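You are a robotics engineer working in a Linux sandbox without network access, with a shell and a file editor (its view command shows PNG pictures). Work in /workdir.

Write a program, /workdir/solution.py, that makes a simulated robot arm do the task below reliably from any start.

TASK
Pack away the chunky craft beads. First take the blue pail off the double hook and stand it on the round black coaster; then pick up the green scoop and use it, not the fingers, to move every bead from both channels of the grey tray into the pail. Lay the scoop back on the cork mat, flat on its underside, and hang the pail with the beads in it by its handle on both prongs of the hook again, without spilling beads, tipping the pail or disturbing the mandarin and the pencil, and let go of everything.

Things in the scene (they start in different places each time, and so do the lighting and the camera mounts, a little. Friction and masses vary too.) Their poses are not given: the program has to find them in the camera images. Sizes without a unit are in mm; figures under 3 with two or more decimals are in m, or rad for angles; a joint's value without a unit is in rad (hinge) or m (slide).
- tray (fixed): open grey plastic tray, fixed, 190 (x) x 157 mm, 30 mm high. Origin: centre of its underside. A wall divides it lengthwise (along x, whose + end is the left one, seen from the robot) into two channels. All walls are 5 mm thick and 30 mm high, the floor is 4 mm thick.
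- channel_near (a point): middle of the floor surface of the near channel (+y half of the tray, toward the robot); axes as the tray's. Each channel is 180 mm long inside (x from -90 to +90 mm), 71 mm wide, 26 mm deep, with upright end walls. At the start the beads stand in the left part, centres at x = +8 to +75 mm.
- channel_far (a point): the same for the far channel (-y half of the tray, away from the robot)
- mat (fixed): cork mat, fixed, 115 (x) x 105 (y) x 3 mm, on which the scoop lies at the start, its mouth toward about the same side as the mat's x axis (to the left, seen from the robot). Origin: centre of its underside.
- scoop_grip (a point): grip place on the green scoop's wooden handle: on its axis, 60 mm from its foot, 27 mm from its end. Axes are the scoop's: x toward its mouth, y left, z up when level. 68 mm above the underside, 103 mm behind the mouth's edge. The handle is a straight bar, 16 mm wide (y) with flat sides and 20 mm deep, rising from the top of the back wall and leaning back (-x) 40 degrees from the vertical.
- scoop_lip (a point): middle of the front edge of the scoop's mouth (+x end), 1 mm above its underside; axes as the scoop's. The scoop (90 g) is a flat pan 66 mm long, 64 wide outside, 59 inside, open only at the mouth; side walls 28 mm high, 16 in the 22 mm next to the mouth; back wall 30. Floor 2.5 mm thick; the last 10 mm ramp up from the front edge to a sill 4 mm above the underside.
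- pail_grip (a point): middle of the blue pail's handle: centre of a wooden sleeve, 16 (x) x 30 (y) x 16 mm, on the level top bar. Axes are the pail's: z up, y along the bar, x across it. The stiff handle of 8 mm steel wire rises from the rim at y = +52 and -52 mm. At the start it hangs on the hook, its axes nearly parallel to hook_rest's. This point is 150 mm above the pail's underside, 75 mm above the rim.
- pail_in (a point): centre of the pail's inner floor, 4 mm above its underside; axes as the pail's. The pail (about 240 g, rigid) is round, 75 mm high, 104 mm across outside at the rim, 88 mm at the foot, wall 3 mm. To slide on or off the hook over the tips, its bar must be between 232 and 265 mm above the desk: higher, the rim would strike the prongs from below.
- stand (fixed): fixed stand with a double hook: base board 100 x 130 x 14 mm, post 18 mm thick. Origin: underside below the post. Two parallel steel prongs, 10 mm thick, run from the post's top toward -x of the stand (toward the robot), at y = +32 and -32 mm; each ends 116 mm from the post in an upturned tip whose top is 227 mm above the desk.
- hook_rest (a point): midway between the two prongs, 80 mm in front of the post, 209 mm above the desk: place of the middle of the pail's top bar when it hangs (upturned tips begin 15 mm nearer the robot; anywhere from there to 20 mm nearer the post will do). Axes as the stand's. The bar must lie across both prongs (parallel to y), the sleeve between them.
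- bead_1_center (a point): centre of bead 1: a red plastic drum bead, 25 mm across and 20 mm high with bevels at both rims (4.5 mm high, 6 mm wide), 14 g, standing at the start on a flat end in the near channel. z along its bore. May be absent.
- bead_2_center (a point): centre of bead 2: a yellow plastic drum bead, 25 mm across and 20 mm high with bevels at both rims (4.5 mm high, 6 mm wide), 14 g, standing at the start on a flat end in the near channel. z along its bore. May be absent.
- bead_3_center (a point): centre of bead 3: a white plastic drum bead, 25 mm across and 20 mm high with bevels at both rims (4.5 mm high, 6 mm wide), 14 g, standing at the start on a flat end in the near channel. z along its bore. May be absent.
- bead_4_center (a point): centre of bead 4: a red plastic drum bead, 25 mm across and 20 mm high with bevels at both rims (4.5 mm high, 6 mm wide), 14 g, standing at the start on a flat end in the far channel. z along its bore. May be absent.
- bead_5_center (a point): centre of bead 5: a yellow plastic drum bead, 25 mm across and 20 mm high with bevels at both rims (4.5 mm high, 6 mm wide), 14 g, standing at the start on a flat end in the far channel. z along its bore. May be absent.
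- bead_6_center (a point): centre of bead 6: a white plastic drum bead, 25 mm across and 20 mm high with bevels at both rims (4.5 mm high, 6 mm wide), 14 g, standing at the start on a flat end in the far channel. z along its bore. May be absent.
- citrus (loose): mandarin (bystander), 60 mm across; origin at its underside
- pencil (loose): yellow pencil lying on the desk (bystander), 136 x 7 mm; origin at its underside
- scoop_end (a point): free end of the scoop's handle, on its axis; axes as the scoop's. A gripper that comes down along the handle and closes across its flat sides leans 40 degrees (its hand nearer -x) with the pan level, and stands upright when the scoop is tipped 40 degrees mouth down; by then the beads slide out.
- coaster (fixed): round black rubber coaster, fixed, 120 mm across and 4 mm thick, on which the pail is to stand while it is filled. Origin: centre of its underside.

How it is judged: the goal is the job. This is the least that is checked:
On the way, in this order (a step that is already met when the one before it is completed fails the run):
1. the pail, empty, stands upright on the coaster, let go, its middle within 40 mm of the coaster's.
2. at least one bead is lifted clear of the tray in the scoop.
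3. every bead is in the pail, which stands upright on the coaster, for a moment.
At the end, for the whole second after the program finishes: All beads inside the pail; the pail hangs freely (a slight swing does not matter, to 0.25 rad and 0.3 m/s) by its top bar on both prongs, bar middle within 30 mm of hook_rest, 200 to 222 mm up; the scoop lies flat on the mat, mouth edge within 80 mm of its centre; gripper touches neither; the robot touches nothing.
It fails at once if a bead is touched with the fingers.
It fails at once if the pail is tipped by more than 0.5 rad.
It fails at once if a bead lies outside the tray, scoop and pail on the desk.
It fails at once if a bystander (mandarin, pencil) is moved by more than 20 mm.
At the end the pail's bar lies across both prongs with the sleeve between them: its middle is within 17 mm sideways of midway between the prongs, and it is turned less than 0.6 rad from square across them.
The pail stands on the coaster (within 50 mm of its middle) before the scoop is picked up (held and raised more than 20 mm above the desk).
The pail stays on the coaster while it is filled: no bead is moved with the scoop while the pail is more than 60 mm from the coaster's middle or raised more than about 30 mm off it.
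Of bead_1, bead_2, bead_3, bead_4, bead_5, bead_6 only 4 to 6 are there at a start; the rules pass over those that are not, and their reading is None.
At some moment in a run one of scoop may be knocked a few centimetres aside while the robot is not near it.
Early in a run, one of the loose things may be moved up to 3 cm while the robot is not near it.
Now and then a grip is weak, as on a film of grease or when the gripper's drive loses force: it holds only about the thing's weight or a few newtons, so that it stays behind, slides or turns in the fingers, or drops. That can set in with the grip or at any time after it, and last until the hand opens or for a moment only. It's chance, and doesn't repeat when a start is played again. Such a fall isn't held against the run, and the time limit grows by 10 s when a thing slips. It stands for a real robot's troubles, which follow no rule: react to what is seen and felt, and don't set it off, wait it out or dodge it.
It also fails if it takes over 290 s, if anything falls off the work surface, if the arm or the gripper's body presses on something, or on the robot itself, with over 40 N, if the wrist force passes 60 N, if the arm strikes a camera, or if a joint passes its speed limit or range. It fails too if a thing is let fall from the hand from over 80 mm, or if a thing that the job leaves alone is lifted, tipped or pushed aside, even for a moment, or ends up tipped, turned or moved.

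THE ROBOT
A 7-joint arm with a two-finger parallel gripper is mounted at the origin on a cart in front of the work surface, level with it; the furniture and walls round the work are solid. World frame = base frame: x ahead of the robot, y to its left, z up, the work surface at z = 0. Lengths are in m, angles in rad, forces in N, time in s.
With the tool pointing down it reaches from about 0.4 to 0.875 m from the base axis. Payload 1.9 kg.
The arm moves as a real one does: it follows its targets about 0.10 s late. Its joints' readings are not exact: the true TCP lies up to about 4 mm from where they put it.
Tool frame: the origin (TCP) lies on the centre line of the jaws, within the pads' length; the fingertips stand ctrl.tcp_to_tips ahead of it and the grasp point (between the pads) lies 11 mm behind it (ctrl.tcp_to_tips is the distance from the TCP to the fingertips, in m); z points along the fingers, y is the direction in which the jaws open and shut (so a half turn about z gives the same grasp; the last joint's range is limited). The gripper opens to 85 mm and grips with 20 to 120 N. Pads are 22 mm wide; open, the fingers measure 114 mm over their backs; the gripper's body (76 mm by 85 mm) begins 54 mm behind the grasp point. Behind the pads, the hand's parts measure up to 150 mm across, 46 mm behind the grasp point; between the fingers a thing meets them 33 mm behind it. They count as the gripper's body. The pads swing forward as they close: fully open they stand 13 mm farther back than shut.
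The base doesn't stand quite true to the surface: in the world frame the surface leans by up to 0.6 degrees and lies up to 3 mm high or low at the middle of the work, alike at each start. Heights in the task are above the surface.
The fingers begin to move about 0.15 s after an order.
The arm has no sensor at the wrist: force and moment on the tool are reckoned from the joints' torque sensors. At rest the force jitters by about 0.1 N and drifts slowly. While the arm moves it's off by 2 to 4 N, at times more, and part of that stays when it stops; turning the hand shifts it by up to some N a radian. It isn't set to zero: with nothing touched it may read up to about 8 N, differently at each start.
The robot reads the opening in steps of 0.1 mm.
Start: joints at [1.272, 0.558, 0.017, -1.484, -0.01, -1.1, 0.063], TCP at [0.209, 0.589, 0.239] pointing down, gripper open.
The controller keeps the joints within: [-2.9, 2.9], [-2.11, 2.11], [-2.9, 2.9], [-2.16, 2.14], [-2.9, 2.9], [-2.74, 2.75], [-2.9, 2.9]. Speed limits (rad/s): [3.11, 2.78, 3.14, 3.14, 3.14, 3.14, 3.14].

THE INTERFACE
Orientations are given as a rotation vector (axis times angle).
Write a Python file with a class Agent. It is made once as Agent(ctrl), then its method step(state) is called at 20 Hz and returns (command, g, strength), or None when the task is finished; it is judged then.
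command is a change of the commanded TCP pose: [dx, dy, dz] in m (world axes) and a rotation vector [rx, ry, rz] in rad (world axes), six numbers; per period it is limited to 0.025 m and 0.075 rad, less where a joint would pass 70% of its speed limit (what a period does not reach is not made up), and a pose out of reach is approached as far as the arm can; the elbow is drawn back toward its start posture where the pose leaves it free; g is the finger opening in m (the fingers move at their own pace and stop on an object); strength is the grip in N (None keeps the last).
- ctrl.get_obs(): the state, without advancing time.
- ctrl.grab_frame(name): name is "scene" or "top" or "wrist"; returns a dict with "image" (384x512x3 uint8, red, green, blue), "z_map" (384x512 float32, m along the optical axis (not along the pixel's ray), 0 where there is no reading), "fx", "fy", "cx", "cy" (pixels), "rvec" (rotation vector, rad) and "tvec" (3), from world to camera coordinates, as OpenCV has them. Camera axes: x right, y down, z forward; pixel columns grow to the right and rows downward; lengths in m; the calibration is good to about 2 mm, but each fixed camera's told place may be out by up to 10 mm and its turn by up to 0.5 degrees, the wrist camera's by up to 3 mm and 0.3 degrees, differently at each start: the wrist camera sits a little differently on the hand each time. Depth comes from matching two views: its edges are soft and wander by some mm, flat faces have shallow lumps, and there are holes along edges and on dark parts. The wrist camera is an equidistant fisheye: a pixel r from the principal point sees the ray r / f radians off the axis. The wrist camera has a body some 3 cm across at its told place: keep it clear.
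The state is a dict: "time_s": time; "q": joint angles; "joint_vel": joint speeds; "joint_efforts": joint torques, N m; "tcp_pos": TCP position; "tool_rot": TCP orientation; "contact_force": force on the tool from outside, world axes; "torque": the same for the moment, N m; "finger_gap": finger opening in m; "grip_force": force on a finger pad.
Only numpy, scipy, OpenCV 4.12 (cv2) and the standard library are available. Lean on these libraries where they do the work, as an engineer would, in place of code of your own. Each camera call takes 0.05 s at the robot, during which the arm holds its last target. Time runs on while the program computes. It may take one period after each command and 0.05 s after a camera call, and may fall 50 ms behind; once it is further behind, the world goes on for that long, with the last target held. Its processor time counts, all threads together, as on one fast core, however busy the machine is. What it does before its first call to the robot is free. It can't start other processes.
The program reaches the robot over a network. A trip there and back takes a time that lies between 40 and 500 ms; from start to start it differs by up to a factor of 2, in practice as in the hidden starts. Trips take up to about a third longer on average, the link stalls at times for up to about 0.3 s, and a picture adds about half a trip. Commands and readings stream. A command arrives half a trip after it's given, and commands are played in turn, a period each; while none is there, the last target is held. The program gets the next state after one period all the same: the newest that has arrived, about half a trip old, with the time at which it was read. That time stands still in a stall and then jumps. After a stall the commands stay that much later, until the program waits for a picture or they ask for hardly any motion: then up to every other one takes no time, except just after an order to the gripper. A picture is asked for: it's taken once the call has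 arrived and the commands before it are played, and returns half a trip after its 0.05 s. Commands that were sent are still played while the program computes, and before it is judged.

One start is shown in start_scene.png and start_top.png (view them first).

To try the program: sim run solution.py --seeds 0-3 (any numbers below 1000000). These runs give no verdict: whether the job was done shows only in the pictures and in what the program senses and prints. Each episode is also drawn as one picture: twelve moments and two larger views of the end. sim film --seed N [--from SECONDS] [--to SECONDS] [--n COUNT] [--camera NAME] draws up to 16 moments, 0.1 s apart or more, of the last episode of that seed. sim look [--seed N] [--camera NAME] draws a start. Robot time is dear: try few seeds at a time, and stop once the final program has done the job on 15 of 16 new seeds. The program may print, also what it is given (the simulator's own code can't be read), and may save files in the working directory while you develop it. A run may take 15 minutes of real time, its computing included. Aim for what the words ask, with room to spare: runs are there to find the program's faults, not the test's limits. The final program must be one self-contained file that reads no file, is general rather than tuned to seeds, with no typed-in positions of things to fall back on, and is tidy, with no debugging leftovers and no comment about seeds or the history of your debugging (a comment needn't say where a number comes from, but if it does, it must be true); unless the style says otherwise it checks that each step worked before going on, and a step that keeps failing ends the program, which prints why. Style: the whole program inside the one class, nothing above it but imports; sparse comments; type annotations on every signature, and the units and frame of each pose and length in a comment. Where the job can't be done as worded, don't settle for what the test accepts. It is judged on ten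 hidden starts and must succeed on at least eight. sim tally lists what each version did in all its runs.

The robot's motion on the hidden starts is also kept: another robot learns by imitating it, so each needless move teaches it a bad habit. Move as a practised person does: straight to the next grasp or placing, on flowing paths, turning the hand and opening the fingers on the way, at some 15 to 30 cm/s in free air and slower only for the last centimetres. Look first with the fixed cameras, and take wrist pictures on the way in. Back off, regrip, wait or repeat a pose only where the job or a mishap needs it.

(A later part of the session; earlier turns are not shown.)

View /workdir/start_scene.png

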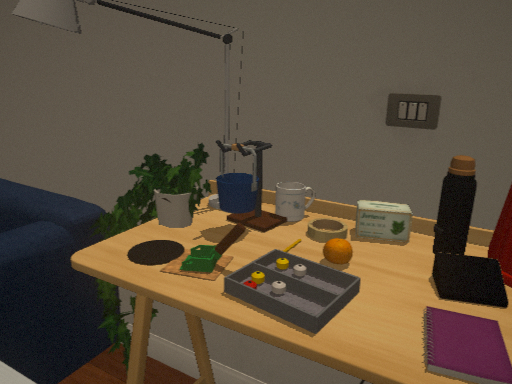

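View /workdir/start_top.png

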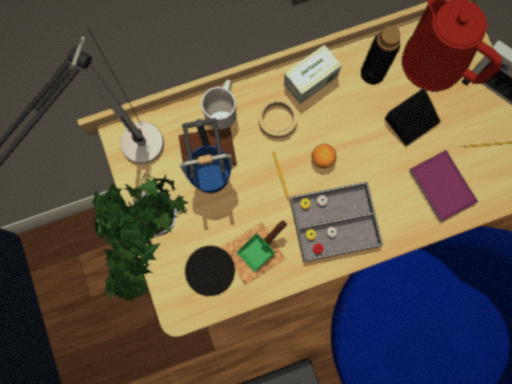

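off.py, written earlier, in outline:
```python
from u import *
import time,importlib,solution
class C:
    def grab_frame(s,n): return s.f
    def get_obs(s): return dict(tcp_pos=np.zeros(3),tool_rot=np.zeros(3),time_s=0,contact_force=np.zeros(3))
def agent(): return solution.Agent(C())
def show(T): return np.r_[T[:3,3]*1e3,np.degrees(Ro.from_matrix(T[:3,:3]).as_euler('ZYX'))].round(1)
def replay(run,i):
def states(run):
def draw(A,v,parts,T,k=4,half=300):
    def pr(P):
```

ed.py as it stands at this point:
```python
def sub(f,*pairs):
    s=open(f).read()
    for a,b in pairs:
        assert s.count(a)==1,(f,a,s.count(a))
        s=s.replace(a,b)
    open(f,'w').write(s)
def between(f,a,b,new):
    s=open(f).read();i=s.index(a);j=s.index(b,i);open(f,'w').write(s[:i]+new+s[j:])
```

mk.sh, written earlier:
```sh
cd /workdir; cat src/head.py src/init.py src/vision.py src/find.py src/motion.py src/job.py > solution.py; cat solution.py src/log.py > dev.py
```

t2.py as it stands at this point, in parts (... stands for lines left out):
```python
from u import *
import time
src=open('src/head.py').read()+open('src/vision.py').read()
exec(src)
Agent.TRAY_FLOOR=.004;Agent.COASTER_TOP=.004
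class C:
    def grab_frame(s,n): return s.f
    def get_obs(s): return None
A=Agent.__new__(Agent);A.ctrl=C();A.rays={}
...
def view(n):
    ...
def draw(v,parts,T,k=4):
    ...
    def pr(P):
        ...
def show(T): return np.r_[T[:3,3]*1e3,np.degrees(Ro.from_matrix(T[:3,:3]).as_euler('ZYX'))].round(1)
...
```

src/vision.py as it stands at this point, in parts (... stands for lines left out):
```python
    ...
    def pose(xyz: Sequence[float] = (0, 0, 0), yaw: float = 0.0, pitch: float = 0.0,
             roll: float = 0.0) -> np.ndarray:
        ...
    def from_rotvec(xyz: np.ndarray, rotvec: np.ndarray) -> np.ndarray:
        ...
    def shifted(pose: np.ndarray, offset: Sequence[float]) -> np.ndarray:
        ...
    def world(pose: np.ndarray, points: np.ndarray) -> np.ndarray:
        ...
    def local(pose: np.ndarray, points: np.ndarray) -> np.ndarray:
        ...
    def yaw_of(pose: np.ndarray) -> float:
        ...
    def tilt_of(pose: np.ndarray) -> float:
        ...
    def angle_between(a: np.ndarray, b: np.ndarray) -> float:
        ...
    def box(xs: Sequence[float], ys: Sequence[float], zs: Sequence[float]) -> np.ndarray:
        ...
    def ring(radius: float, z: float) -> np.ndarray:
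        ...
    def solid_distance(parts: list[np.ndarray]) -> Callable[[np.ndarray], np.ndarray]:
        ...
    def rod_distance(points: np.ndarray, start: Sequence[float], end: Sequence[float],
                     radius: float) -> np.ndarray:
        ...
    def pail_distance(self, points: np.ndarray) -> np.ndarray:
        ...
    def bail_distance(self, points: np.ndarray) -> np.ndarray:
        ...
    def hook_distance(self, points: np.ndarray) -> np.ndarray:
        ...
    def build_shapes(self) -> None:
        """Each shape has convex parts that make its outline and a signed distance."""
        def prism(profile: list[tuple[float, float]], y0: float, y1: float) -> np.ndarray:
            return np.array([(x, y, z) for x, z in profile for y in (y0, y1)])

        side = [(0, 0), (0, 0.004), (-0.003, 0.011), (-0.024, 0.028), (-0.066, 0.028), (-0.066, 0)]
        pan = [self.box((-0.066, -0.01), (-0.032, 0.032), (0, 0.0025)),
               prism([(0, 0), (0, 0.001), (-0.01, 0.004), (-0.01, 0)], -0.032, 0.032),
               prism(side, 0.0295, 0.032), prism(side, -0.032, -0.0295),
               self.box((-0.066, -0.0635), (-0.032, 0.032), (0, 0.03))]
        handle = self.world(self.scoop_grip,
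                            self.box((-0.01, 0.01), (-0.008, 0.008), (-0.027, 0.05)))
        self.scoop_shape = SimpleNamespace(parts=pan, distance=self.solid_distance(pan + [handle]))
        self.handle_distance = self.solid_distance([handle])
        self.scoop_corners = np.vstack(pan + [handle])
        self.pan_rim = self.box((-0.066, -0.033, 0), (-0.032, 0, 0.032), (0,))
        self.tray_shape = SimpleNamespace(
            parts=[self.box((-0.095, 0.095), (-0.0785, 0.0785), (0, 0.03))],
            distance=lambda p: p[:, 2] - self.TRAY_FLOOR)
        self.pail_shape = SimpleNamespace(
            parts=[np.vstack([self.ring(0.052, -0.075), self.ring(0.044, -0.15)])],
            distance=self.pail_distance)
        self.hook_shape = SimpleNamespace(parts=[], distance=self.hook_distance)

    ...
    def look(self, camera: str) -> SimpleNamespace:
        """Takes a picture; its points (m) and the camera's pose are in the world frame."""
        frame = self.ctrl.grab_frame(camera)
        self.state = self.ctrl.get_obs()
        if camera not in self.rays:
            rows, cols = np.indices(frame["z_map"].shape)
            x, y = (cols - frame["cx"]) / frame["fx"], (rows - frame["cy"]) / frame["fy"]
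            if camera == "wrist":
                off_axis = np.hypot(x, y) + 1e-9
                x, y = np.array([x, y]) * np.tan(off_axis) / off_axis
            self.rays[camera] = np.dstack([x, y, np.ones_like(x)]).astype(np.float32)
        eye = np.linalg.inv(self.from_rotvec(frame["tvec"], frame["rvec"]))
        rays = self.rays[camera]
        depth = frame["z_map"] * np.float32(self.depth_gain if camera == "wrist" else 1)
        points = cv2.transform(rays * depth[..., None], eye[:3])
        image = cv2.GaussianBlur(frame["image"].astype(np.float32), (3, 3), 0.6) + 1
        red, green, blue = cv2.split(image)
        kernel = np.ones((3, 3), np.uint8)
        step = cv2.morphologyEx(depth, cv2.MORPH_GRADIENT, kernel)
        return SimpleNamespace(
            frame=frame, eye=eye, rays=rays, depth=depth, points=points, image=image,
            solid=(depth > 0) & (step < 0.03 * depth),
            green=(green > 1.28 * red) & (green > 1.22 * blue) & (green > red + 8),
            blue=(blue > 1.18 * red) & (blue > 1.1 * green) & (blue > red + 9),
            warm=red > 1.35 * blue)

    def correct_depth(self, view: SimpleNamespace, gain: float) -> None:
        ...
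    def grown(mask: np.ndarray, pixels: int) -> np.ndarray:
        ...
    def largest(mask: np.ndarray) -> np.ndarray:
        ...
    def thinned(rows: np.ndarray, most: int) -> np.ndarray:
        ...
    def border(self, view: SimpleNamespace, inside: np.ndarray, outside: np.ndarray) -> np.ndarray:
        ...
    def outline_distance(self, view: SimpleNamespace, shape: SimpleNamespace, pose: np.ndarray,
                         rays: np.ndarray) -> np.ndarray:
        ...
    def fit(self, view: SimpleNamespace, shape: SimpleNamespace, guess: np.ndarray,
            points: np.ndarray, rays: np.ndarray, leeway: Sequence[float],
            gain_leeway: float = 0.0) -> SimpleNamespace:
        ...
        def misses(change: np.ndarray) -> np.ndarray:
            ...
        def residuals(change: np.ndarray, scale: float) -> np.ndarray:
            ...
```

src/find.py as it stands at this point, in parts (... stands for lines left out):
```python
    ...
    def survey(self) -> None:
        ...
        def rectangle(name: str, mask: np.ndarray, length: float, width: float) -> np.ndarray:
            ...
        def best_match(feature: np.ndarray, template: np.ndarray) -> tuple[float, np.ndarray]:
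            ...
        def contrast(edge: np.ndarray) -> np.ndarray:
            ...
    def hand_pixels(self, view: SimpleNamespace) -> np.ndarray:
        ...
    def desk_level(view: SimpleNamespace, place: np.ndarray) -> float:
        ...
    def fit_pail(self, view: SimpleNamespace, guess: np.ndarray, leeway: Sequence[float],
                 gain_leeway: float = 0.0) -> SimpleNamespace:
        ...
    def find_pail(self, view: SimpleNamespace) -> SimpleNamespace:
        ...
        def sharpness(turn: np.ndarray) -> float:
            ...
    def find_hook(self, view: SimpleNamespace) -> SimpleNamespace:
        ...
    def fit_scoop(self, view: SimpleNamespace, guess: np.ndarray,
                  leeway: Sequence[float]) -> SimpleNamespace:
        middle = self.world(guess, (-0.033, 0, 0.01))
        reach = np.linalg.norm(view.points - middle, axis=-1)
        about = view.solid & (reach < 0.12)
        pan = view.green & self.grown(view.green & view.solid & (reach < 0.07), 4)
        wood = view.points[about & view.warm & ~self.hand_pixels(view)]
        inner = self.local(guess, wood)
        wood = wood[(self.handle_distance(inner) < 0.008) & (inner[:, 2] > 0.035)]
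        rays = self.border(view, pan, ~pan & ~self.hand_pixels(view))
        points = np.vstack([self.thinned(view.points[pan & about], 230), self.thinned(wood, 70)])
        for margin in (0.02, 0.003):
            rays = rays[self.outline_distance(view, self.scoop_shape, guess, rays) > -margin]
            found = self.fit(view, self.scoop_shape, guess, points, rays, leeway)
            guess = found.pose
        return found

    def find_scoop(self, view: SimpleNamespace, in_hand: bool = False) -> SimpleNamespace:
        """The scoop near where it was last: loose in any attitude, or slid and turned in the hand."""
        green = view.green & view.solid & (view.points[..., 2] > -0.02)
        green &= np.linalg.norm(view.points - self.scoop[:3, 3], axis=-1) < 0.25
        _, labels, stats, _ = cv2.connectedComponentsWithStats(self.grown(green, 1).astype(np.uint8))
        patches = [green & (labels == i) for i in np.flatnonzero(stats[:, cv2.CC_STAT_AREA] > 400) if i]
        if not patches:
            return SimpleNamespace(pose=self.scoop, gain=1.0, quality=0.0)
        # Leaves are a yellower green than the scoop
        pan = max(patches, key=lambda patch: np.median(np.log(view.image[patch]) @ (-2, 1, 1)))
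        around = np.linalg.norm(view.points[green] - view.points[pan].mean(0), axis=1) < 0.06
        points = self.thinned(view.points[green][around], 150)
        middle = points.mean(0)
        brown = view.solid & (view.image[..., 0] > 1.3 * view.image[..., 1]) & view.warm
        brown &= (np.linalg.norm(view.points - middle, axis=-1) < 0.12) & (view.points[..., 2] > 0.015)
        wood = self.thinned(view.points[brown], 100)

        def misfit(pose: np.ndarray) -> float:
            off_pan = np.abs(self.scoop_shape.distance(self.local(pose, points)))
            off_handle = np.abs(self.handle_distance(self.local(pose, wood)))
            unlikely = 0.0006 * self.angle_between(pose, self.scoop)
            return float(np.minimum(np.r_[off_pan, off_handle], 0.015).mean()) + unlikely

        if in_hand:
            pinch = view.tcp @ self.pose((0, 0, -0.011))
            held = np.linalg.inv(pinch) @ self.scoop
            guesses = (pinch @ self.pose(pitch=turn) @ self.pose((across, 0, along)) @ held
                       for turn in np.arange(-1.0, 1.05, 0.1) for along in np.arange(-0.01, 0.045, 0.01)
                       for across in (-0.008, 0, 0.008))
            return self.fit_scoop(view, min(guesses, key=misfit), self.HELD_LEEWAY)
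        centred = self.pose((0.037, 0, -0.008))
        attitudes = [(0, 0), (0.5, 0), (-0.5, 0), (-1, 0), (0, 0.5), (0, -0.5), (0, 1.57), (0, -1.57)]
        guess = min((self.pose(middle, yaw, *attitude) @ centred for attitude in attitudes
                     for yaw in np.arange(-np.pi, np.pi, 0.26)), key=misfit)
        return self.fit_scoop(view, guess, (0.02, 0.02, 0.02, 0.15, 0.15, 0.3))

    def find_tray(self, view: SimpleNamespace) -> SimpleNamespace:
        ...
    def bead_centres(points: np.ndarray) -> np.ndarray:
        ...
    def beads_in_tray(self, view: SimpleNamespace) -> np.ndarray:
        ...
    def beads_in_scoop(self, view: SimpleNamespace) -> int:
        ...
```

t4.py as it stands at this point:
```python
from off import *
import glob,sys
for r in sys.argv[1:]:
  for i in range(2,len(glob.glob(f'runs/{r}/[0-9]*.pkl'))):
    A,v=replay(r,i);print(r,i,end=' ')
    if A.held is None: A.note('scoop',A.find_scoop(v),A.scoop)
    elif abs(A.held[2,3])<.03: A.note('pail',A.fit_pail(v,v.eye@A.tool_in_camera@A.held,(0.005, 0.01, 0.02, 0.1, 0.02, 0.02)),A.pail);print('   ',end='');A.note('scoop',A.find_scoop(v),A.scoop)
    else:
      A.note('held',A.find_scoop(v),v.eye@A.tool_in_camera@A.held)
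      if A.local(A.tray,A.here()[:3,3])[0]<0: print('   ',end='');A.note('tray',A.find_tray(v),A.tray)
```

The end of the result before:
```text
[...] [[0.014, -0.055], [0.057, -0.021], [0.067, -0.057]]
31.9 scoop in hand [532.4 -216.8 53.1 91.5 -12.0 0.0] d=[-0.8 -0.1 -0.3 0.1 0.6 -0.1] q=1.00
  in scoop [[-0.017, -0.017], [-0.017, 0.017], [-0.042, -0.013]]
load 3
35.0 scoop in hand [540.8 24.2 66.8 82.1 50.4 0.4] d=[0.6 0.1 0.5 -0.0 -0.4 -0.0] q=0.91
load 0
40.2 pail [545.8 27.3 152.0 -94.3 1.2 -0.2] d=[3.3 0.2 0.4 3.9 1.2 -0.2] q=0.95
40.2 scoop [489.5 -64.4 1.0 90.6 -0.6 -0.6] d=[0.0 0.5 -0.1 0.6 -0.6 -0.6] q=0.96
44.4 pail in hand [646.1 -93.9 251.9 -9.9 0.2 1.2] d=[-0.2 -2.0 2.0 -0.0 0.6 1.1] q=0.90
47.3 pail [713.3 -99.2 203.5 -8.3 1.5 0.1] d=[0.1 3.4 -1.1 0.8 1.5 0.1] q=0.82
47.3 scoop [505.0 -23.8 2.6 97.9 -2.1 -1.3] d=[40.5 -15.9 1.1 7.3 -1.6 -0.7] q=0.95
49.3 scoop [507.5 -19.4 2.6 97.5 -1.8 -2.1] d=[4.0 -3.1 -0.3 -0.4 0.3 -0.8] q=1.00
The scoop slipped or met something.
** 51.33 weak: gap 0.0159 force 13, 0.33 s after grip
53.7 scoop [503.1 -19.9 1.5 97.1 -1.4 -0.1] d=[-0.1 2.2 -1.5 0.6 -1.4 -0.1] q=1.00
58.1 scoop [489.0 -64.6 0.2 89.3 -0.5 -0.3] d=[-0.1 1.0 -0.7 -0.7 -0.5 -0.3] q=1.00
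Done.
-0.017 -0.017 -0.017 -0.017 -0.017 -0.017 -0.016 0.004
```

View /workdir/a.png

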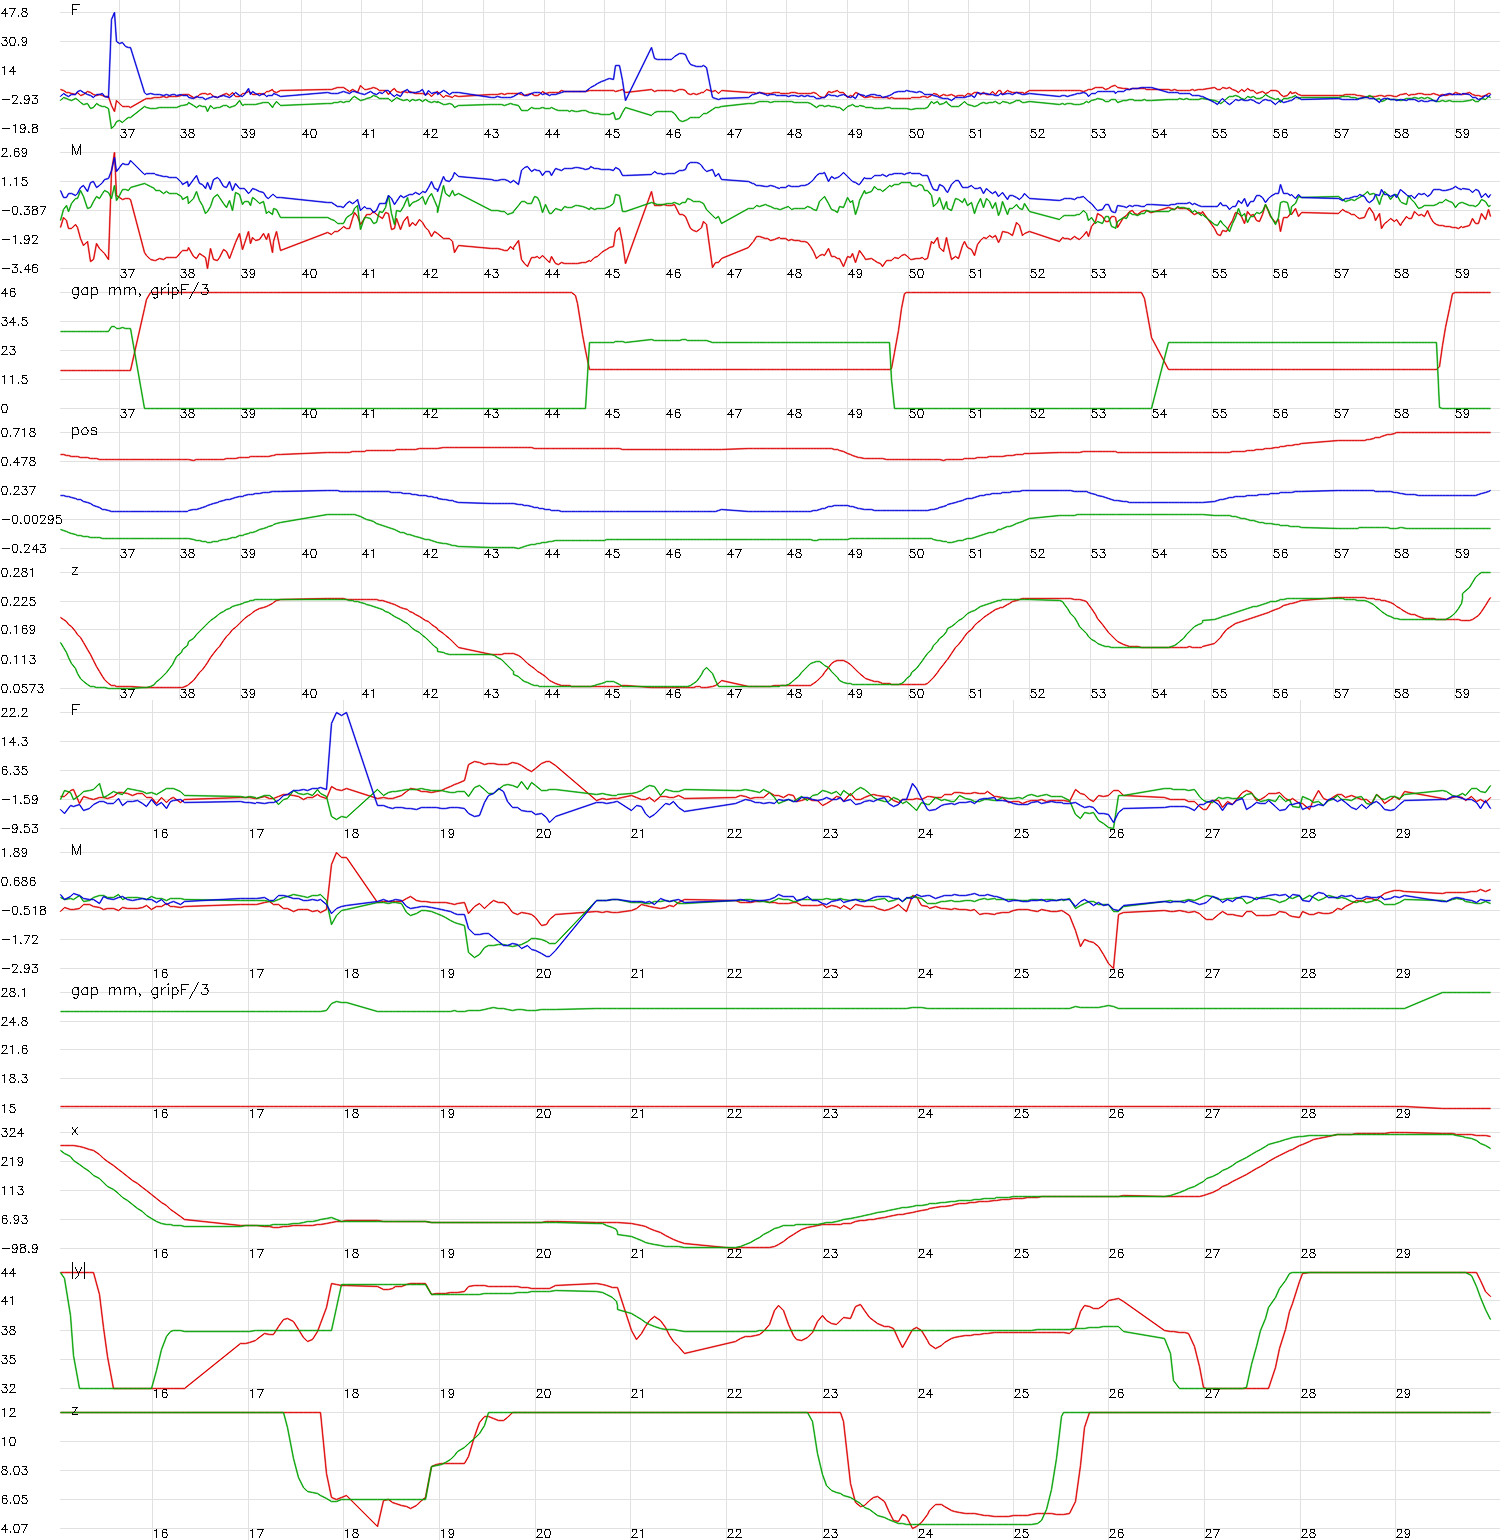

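```bash
cd /workdir; cat > t5.py <<'E'
from off import *
import sys
ims=[]
for r,i in eval(sys.argv[1]):
    A,v=replay(r,i);v.tcp=v.eye@A.tool_in_camera
    if A.held is None: f=A.find_scoop(v)
    else: f=A.fit_scoop(v,v.tcp@A.held,A.HELD_LEEWAY)
    A.note(f'{r} {i}',f,A.scoop if A.held is None else v.tcp@A.held)
    ims.append(draw(A,v,A.scoop_shape.parts+[A.scoop_corners[-8:]],f.pose,3,240))
    v.frame=dict(v.frame);im=v.frame['image'].copy();im[v.green]=(255,255,255);im[v.green&~v.solid]=(0,200,255);v.frame['image']=im
    ims.append(draw(A,v,A.scoop_shape.parts+[A.scoop_corners[-8:]],f.pose,3,240))
sheet(ims,4,'a.png')
E
python3 t5.py "[('011',4),('011',5),('011',15),('011',16),('009',7),('012',7)]"; python3 -c "
from off import *
for r in ('010','011','012','009'):
  L=states(r);V=np.array([l[0]['joint_vel'] for l in L])/[3.11,2.78,3.14,3.14,3.14,3.14,3.14];i,j=np.unravel_index(abs(V).argmax(),V.shape);Q=np.array([l[0]['q'] for l in L]);print(r,L[i][0]['time_s'],j,V[i,j],Q.min(0),Q.max(0))
"
```

View /workdir/a.png

```text
12.8 011 4 [533.4 -39.9 5.9 73.2 -4.0 -0.3] d=[13.6 -0.4 2.5 0.3 -4.2 -1.5] q=0.92
16.6 011 5 [469.5 -329.2 56.2 94.0 9.5 -0.3] d=[-3.3 -0.8 2.6 0.0 -2.9 -0.0] q=0.92
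45.8 011 15 [505.7 -90.6 8.9 75.3 -1.6 1.0] d=[8.4 0.9 -4.3 1.1 9.0 0.6] q=0.87
48.6 011 16 [525.2 -62.3 12.0 75.7 0.2 0.5] d=[1.3 -0.1 4.0 0.1 0.0 -0.1] q=0.79
25.1 009 7 [542.8 35.8 64.8 84.5 51.9 0.7] d=[0.9 -0.2 -0.7 0.0 1.3 0.1] q=0.93
25.1 012 7 [539.0 27.3 67.0 82.5 50.7 0.5] d=[0.7 0.7 0.1 0.1 -0.2 -0.0] q=0.92
010 11.925 6 -0.6640900196762246 [-1.0028  0.2113 -0.3381 -1.9533 -0.2074 -1.7736 -2.472 ] [ 1.2722  1.1798  0.4555 -0.9153  0.5881 -0.7354  0.0626]
011 44.5083 6 -0.6791249566929275 [-1.0701  0.218  -0.3243 -1.945  -0.1988 -1.8568 -2.4729] [ 1.2722  1.1938  0.4357 -0.8777  0.6288 -0.7472  0.0626]
012 12.6917 6 -0.6168393061047506 [-1.0508  0.2131 -0.3306 -1.953  -0.1893 -1.6521 -2.4505] [ 1.2722  1.122   0.4379 -1.0554  0.5949 -0.7494  0.1394]
009 39.4667 6 0.6242602117003022 [-1.0919  0.2167 -0.3272 -1.9456 -0.2048 -1.5445 -2.3911] [ 1.2722  1.0952  0.4714 -1.0925  0.5916 -0.7414  0.1347]
```

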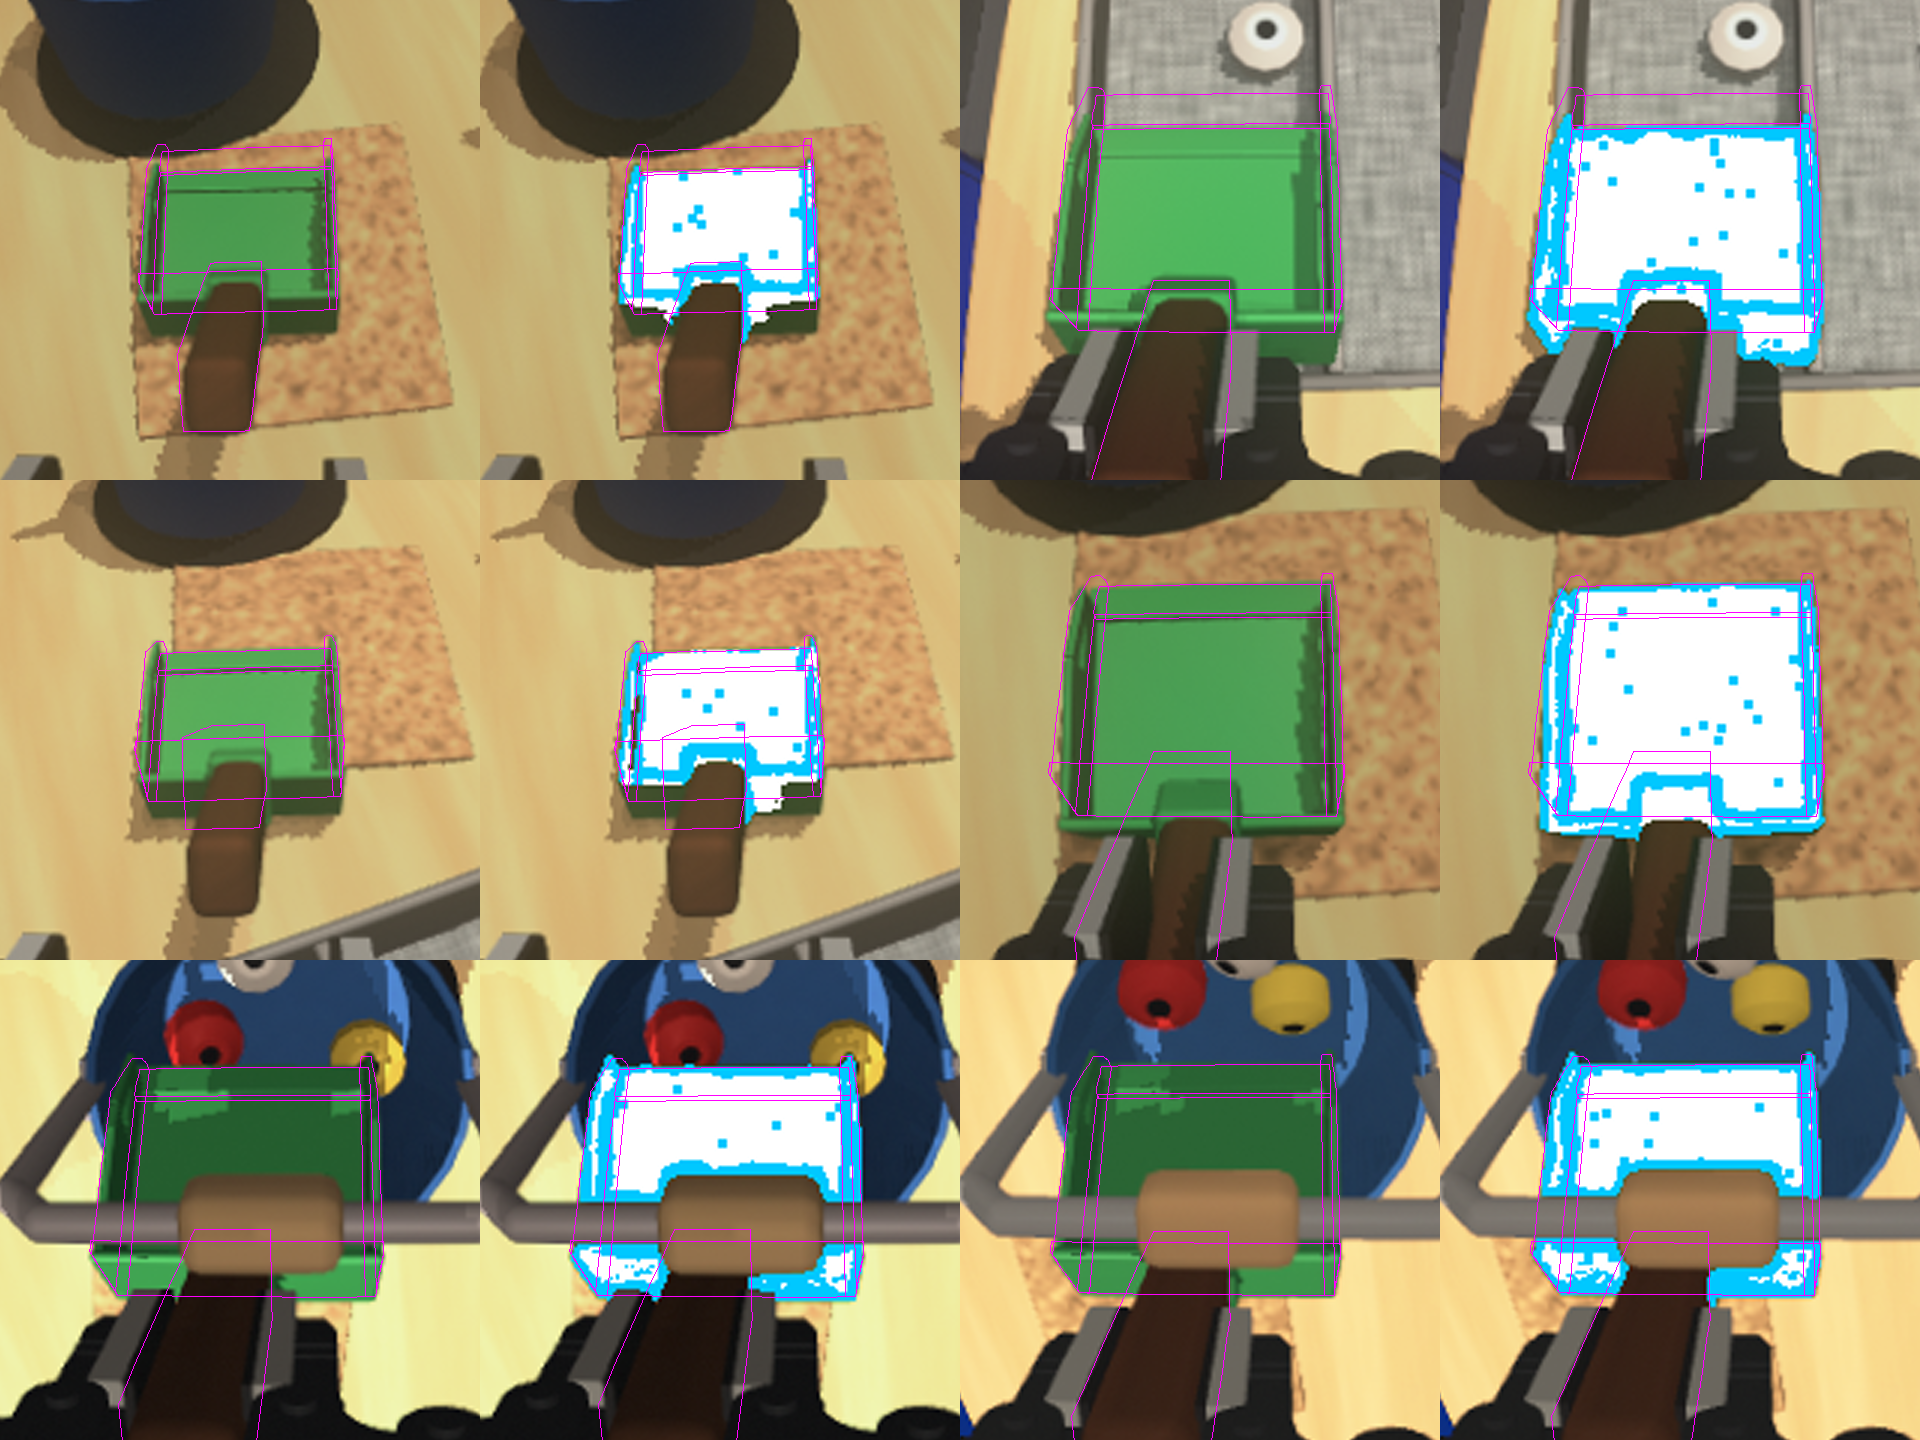

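```bash
cd /workdir; python3 - <<'E'
from ed import *
sub('src/vision.py',
('''        pan = [self.box((-0.066, -0.01), (-0.032, 0.032), (0, 0.0025)),
               prism([(0, 0), (0, 0.001), (-0.01, 0.004), (-0.01, 0)], -0.032, 0.032),
''','''        floor = [(0, 0), (0, 0.001), (-0.008, 0.003), (-0.066, 0.0025), (-0.066, 0)]
        pan = [prism(floor, -0.032, 0.032),
'''),
("green=(green > 1.28 * red) & (green > 1.22 * blue) & (green > red + 8),","green=(green > np.maximum(1.28 * red - 12, 1.06 * red + 3)) & (green > 1.2 * blue + 3),"))
between('src/find.py',"        rays = self.border(view, pan, ~pan","    def find_scoop",'''        # Where something nearer covers the pan, its border is not the pan's outline
        known = (pan & (view.depth > 0)).astype(np.float32)
        pan_depth = cv2.blur(view.depth * known, (15, 15)) / (cv2.blur(known, (15, 15)) + 1e-3)
        cover = self.grown(~pan & (view.depth > 0) & (view.depth < pan_depth - 0.007), 4)
        rays = self.border(view, pan, ~(pan | cover | self.hand_pixels(view)))
        points = np.vstack([self.thinned(view.points[pan & about], 230), self.thinned(wood, 70)])
        return self.fit(view, self.scoop_shape, guess, points, rays, leeway)

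''')
sub('src/find.py',('''        return self.fit_scoop(view, guess, (0.02, 0.02, 0.02, 0.15, 0.15, 0.3))''','''        leeway = (0.02, 0.02, 0.02, 0.15, 0.15, 0.3)
        return self.fit_scoop(view, self.fit_scoop(view, guess, leeway).pose, leeway)'''))
E
sh mk.sh; python3 t5.py "[('011',4),('011',5),('011',15),('011',16),('009',7),('012',7)]"; cat > t6.py <<'E'
from off import *
import glob,sys
for r in sys.argv[1:]:
  out=[]
  for i in range(2,len(glob.glob(f'runs/{r}/[0-9]*.pkl'))):
    A,v=replay(r,i);v.tcp=v.eye@A.tool_in_camera
    if A.held is None or abs(A.held[2,3])<.03:
      f=A.find_scoop(v);s=show(f.pose);out.append(f"{i}:L {f.quality:.2f} z{s[2]:.0f} p{s[4]:.0f} r{s[5]:.0f}")
    else:
      A.scoop=v.tcp@A.held;f=A.fit_scoop(v,A.scoop,A.HELD_LEEWAY);g=A.find_scoop(v,True);s=show(np.linalg.inv(A.scoop)@f.pose)
      out.append(f"{i}:H {f.quality:.2f}/{g.quality:.2f} ({s[0]:.0f},{s[2]:.0f},{s[4]:.0f}) {np.linalg.norm((f.pose-g.pose)[:3,3])*1e3:.1f}")
  print(r,' | '.join(out))
E
OMP_NUM_THREADS=1 sh -c 'python3 t6.py 002 003 004 & python3 t6.py 005 006 007 & python3 t6.py 008 009 010 & python3 t6.py 011 012 013; wait'
```

View /workdir/a.png

```text
12.8 011 4 [530.6 -48.1 3.4 73.4 -0.6 0.4] d=[5.0 -0.1 0.0 0.5 -0.8 -0.7] q=1.00
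16.6 011 5 [470.2 -337.6 53.0 93.9 15.6 -0.2] d=[-10.9 -0.8 -2.3 -0.0 3.2 0.0] q=1.00
45.8 011 15 [506.9 -94.1 12.7 74.4 -10.6 -1.9] d=[6.1 -1.2 -0.1 0.2 -0.1 -2.4] q=1.00
48.6 011 16 [525.5 -61.5 11.2 75.7 0.3 0.5] d=[2.2 -0.3 3.2 0.1 0.1 -0.0] q=0.77
25.1 009 7 [543.1 36.6 67.0 84.4 52.5 0.6] d=[-0.3 -0.4 1.3 -0.0 1.9 0.0] q=0.94
25.1 012 7 [539.1 27.3 66.7 82.4 50.6 0.5] d=[0.9 0.6 -0.1 0.0 -0.3 0.0] q=0.92
002 2:L 0.96 z9 p-1 r-2 | 3:L 0.98 z2 p-1 r-1 | 4:L 1.00 z3 p-1 r1 | 5:H 1.00/1.00 (-0,1,-0) 0.0 | 6:H 0.93/0.93 (-1,-1,1) 0.0 | 7:H 0.96/0.96 (1,0,-1) 0.0 | 8:H 1.00/1.00 (-0,0,-0) 0.0 | 9:H 1.00/1.00 (-0,0,-0) 0.0 | 10:H 0.95/0.95 (-1,-1,1) 0.0 | 11:H 1.00/1.00 (1,1,-1) 0.0 | 12:L 0.94 z4 p-2 r-4 | 13:L 0.95 z5 p-3 r-0 | 14:L 0.93 z5 p-2 r-6 | 15:L 1.00 z4 p-2 r-3 | 16:L 1.00 z3 p-0 r1
003 2:L 0.97 z4 p-1 r-0 | 3:L 0.98 z2 p-0 r0 | 4:L 1.00 z-0 p-0 r0 | 5:L 1.00 z0 p-1 r-1 | 6:L 1.00 z-0 p-0 r-0 | 7:H 1.00/1.00 (-0,-0,-0) 0.0 | 8:H 1.00/1.00 (-1,-0,0) 0.0 | 9:H 1.00/1.00 (0,0,-0) 0.0 | 10:H 1.00/1.00 (-0,-0,0) 0.0 | 11:H 0.97/0.97 (-1,-0,0) 0.0 | 12:H 1.00/1.00 (1,0,-0) 0.0 | 13:H 1.00/1.00 (-0,0,-0) 0.0 | 14:H 0.92/0.92 (-1,-1,1) 0.0 | 15:H 1.00/1.00 (1,1,-1) 0.0 | 16:L 0.96 z2 p-0 r1 | 17:L 0.94 z-5 p-0 r91 | 18:L 0.97 z-1 p-1 r0 | 19:L 1.00 z-0 p-1 r0 | 20:L 1.00 z0 p-0 r-1
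004 2:L 0.95 z7 p-1 r-2 | 3:L 0.95 z-1 p-1 r1 | 4:L 1.00 z0 p-1 r-0 | 5:L 1.00 z-1 p-1 r-1 | 6:L 1.00 z-2 p-1 r2 | 7:L 0.99 z-3 p-1 r-2
005 2:L 0.95 z12 p-1 r-2 | 3:L 0.98 z3 p-1 r-0 | 4:L 1.00 z2 p-1 r1 | 5:H 1.00/1.00 (-1,0,0) 0.0 | 6:H 0.93/0.93 (-18,-21,9) 3.6 | 7:H 0.91/0.91 (-1,-2,4) 0.3 | 8:L 0.95 z4 p-1 r2 | 9:H 0.96/0.96 (1,0,0) 0.0 | 10:H 1.00/1.00 (0,0,-0) 0.0 | 11:H 1.00/1.00 (1,-0,-0) 0.0 | 12:H 0.96/0.96 (-1,-1,1) 0.0 | 13:H 1.00/1.00 (1,0,-0) 0.0 | 14:L 0.96 z8 p-8 r1 | 15:L 0.99 z5 p-5 r10 | 16:L 0.98 z8 p-6 r0 | 17:L 0.99 z8 p-8 r-2 | 18:L 1.00 z2 p-1 r-1
006 2:L 0.97 z4 p-1 r-2 | 3:L 0.98 z4 p-0 r0 | 4:L 0.96 z3 p-1 r-0 | 5:L 1.00 z3 p-0 r-0 | 6:H 1.00/1.00 (-1,0,-0) 0.0 | 7:H 0.97/0.97 (-1,-0,1) 0.0 | 8:H 0.91/0.91 (1,0,-0) 0.0 | 9:H 1.00/1.00 (0,-0,-0) 0.0 | 10:H 0.92/0.92 (-1,-0,0) 0.0 | 11:H 0.97/0.97 (1,0,-0) 0.0 | 12:L 0.98 z2 p-0 r0 | 13:L 0.97 z3 p-1 r-1 | 14:L 0.95 z3 p-1 r-2
007 2:L 0.93 z5 p-1 r-2 | 3:L 0.98 z0 p-1 r-0 | 4:L 1.00 z0 p-0 r0 | 5:H 1.00/1.00 (-2,1,-0) 0.0 | 6:H 0.93/0.93 (-1,-1,1) 0.0 | 7:H 0.93/0.93 (1,0,-1) 0.0 | 8:H 1.00/1.00 (-8,-12,6) 0.1 | 9:H 1.00/1.00 (1,1,-0) 0.0 | 10:H 1.00/0.85 (-0,0,-0) 4.4 | 11:L 0.98 z-0 p-1 r1 | 12:L 0.96 z2 p-1 r-1 | 13:L 0.95 z-0 p-1 r-2
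008 2:L 0.96 z6 p-0 r-1 | 3:L 0.95 z4 p-0 r0 | 4:L 1.00 z5 p-1 r-0 | 5:H 1.00/1.00 (-1,0,0) 0.0 | 6:H 0.93/0.93 (-0,-0,0) 0.0 | 7:H 0.99/0.99 (1,0,-1) 0.0 | 8:H 1.00/1.00 (0,-1,0) 0.0 | 9:H 0.94/0.94 (-1,-0,1) 0.0 | 10:H 1.00/1.00 (1,1,-1) 0.0 | 11:L 1.00 z5 p-1 r0 | 12:L 0.96 z5 p-0 r-1 | 13:L 0.95 z5 p-1 r-1
009 2:L 0.97 z2 p-1 r-1 | 3:L 0.97 z-0 p-0 r-0 | 4:L 1.00 z3 p-1 r-1 | 5:H 1.00/1.00 (-0,0,-0) 0.0 | 6:H 0.93/0.93 (-1,-0,0) 0.0 | 7:H 0.94/0.94 (-0,1,2) 0.0 | 8:H 1.00/1.00 (1,0,-2) 0.0 | 9:H 0.95/0.95 (-1,-0,1) 0.0 | 10:H 0.94/0.94 (-0,1,2) 0.0 | 11:L 0.98 z-0 p-2 r2 | 12:L 1.00 z2 p-2 r3 | 13:H 1.00/1.00 (-1,-0,0) 0.0 | 14:H 1.00/1.00 (1,1,-0) 0.0 | 15:L 0.96 z0 p-0 r-0 | 16:L 0.96 z-0 p-0 r-0 | 17:L 0.96 z-1 p-1 r-1
010 2:L 0.96 z4 p-0 r-1 | 3:L 0.95 z3 p0 r-0 | 4:L 1.00 z2 p-0 r-0 | 5:H 1.00/1.00 (-3,2,-0) 0.0 | 6:H 0.98/0.98 (-1,-1,1) 0.0 | 7:H 0.92/0.92 (1,0,-0) 0.0 | 8:H 1.00/1.00 (0,-0,-0) 0.0 | 9:H 0.92/0.92 (-1,-0,1) 0.0 | 10:H 0.94/0.94 (1,1,-1) 0.0 | 11:L 1.00 z3 p-0 r0 | 12:L 1.00 z2 p-1 r0 | 13:L 0.95 z4 p-0 r-0 | 14:L 0.97 z3 p-1 r-1 | 15:L 0.95 z3 p-1 r-2
011 2:L 0.95 z9 p-1 r-3 | 3:L 0.94 z3 p0 r0 | 4:L 1.00 z3 p-1 r0 | 5:H 1.00/1.00 (-11,-2,3) 2.9 | 6:H 1.00/1.00 (-4,1,3) 2.8 | 7:H 1.00/1.00 (1,0,-1) 0.0 | 8:H 1.00/1.00 (0,-1,0) 0.0 | 9:H 0.95/0.95 (-0,-1,0) 0.0 | 10:H 1.00/1.00 (0,-0,-0) 0.0 | 11:H 1.00/1.00 (1,-0,-0) 0.0 | 12:H 1.00/1.00 (-1,-1,1) 0.0 | 13:H 1.00/1.00 (1,0,-1) 0.0 | 14:L 0.94 z11 p-10 r1 | 15:L 1.00 z13 p-11 r-2 | 16:H 0.77/0.80 (2,3,0) 0.0 | 17:L 0.95 z3 p-0 r1 | 18:L 0.95 z4 p-2 r0 | 19:L 0.96 z2 p-1 r-2
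012 2:L 0.93 z5 p-0 r-2 | 3:L 0.95 z1 p0 r0 | 4:L 1.00 z0 p-0 r0 | 5:H 1.00/1.00 (-0,0,-0) 0.0 | 6:H 0.97/0.97 (-1,-1,1) 0.0 | 7:H 0.92/0.92 (1,-0,-0) 0.0 | 8:H 1.00/1.00 (0,-0,-0) 0.0 | 9:H 0.97/0.97 (-1,-0,1) 0.0 | 10:H 0.91/0.91 (1,0,-1) 0.0 | 11:L 0.99 z1 p-1 r-1 | 12:L 0.95 z3 p-2 r-3 | 13:L 0.95 z2 p-2 r-0 | 14:L 1.00 z3 p-2 r-2 | 15:L 1.00 z2 p-2 r2 | 16:L 1.00 z0 p-0 r1
013 2:L 0.97 z3 p-0 r-0 | 3:L 0.98 z2 p-0 r0 | 4:L 1.00 z-0 p-1 r-0 | 5:H 1.00/1.00 (-2,0,0) 0.0 | 6:H 0.98/0.98 (-1,-0,0) 0.0 | 7:H 0.92/0.92 (1,-0,-0) 0.0 | 8:H 1.00/1.00 (0,0,-1) 0.0 | 9:H 0.97/0.97 (-1,-1,1) 0.0 | 10:H 0.99/0.99 (1,1,-1) 0.0 | 11:L 0.98 z2 p-0 r1 | 12:L 1.00 z1 p-1 r-2 | 13:L 0.98 z2 p-0 r-0 | 14:L 0.99 z-0 p-0 r-1 | 15:L 0.96 z-0 p-1 r-0
```

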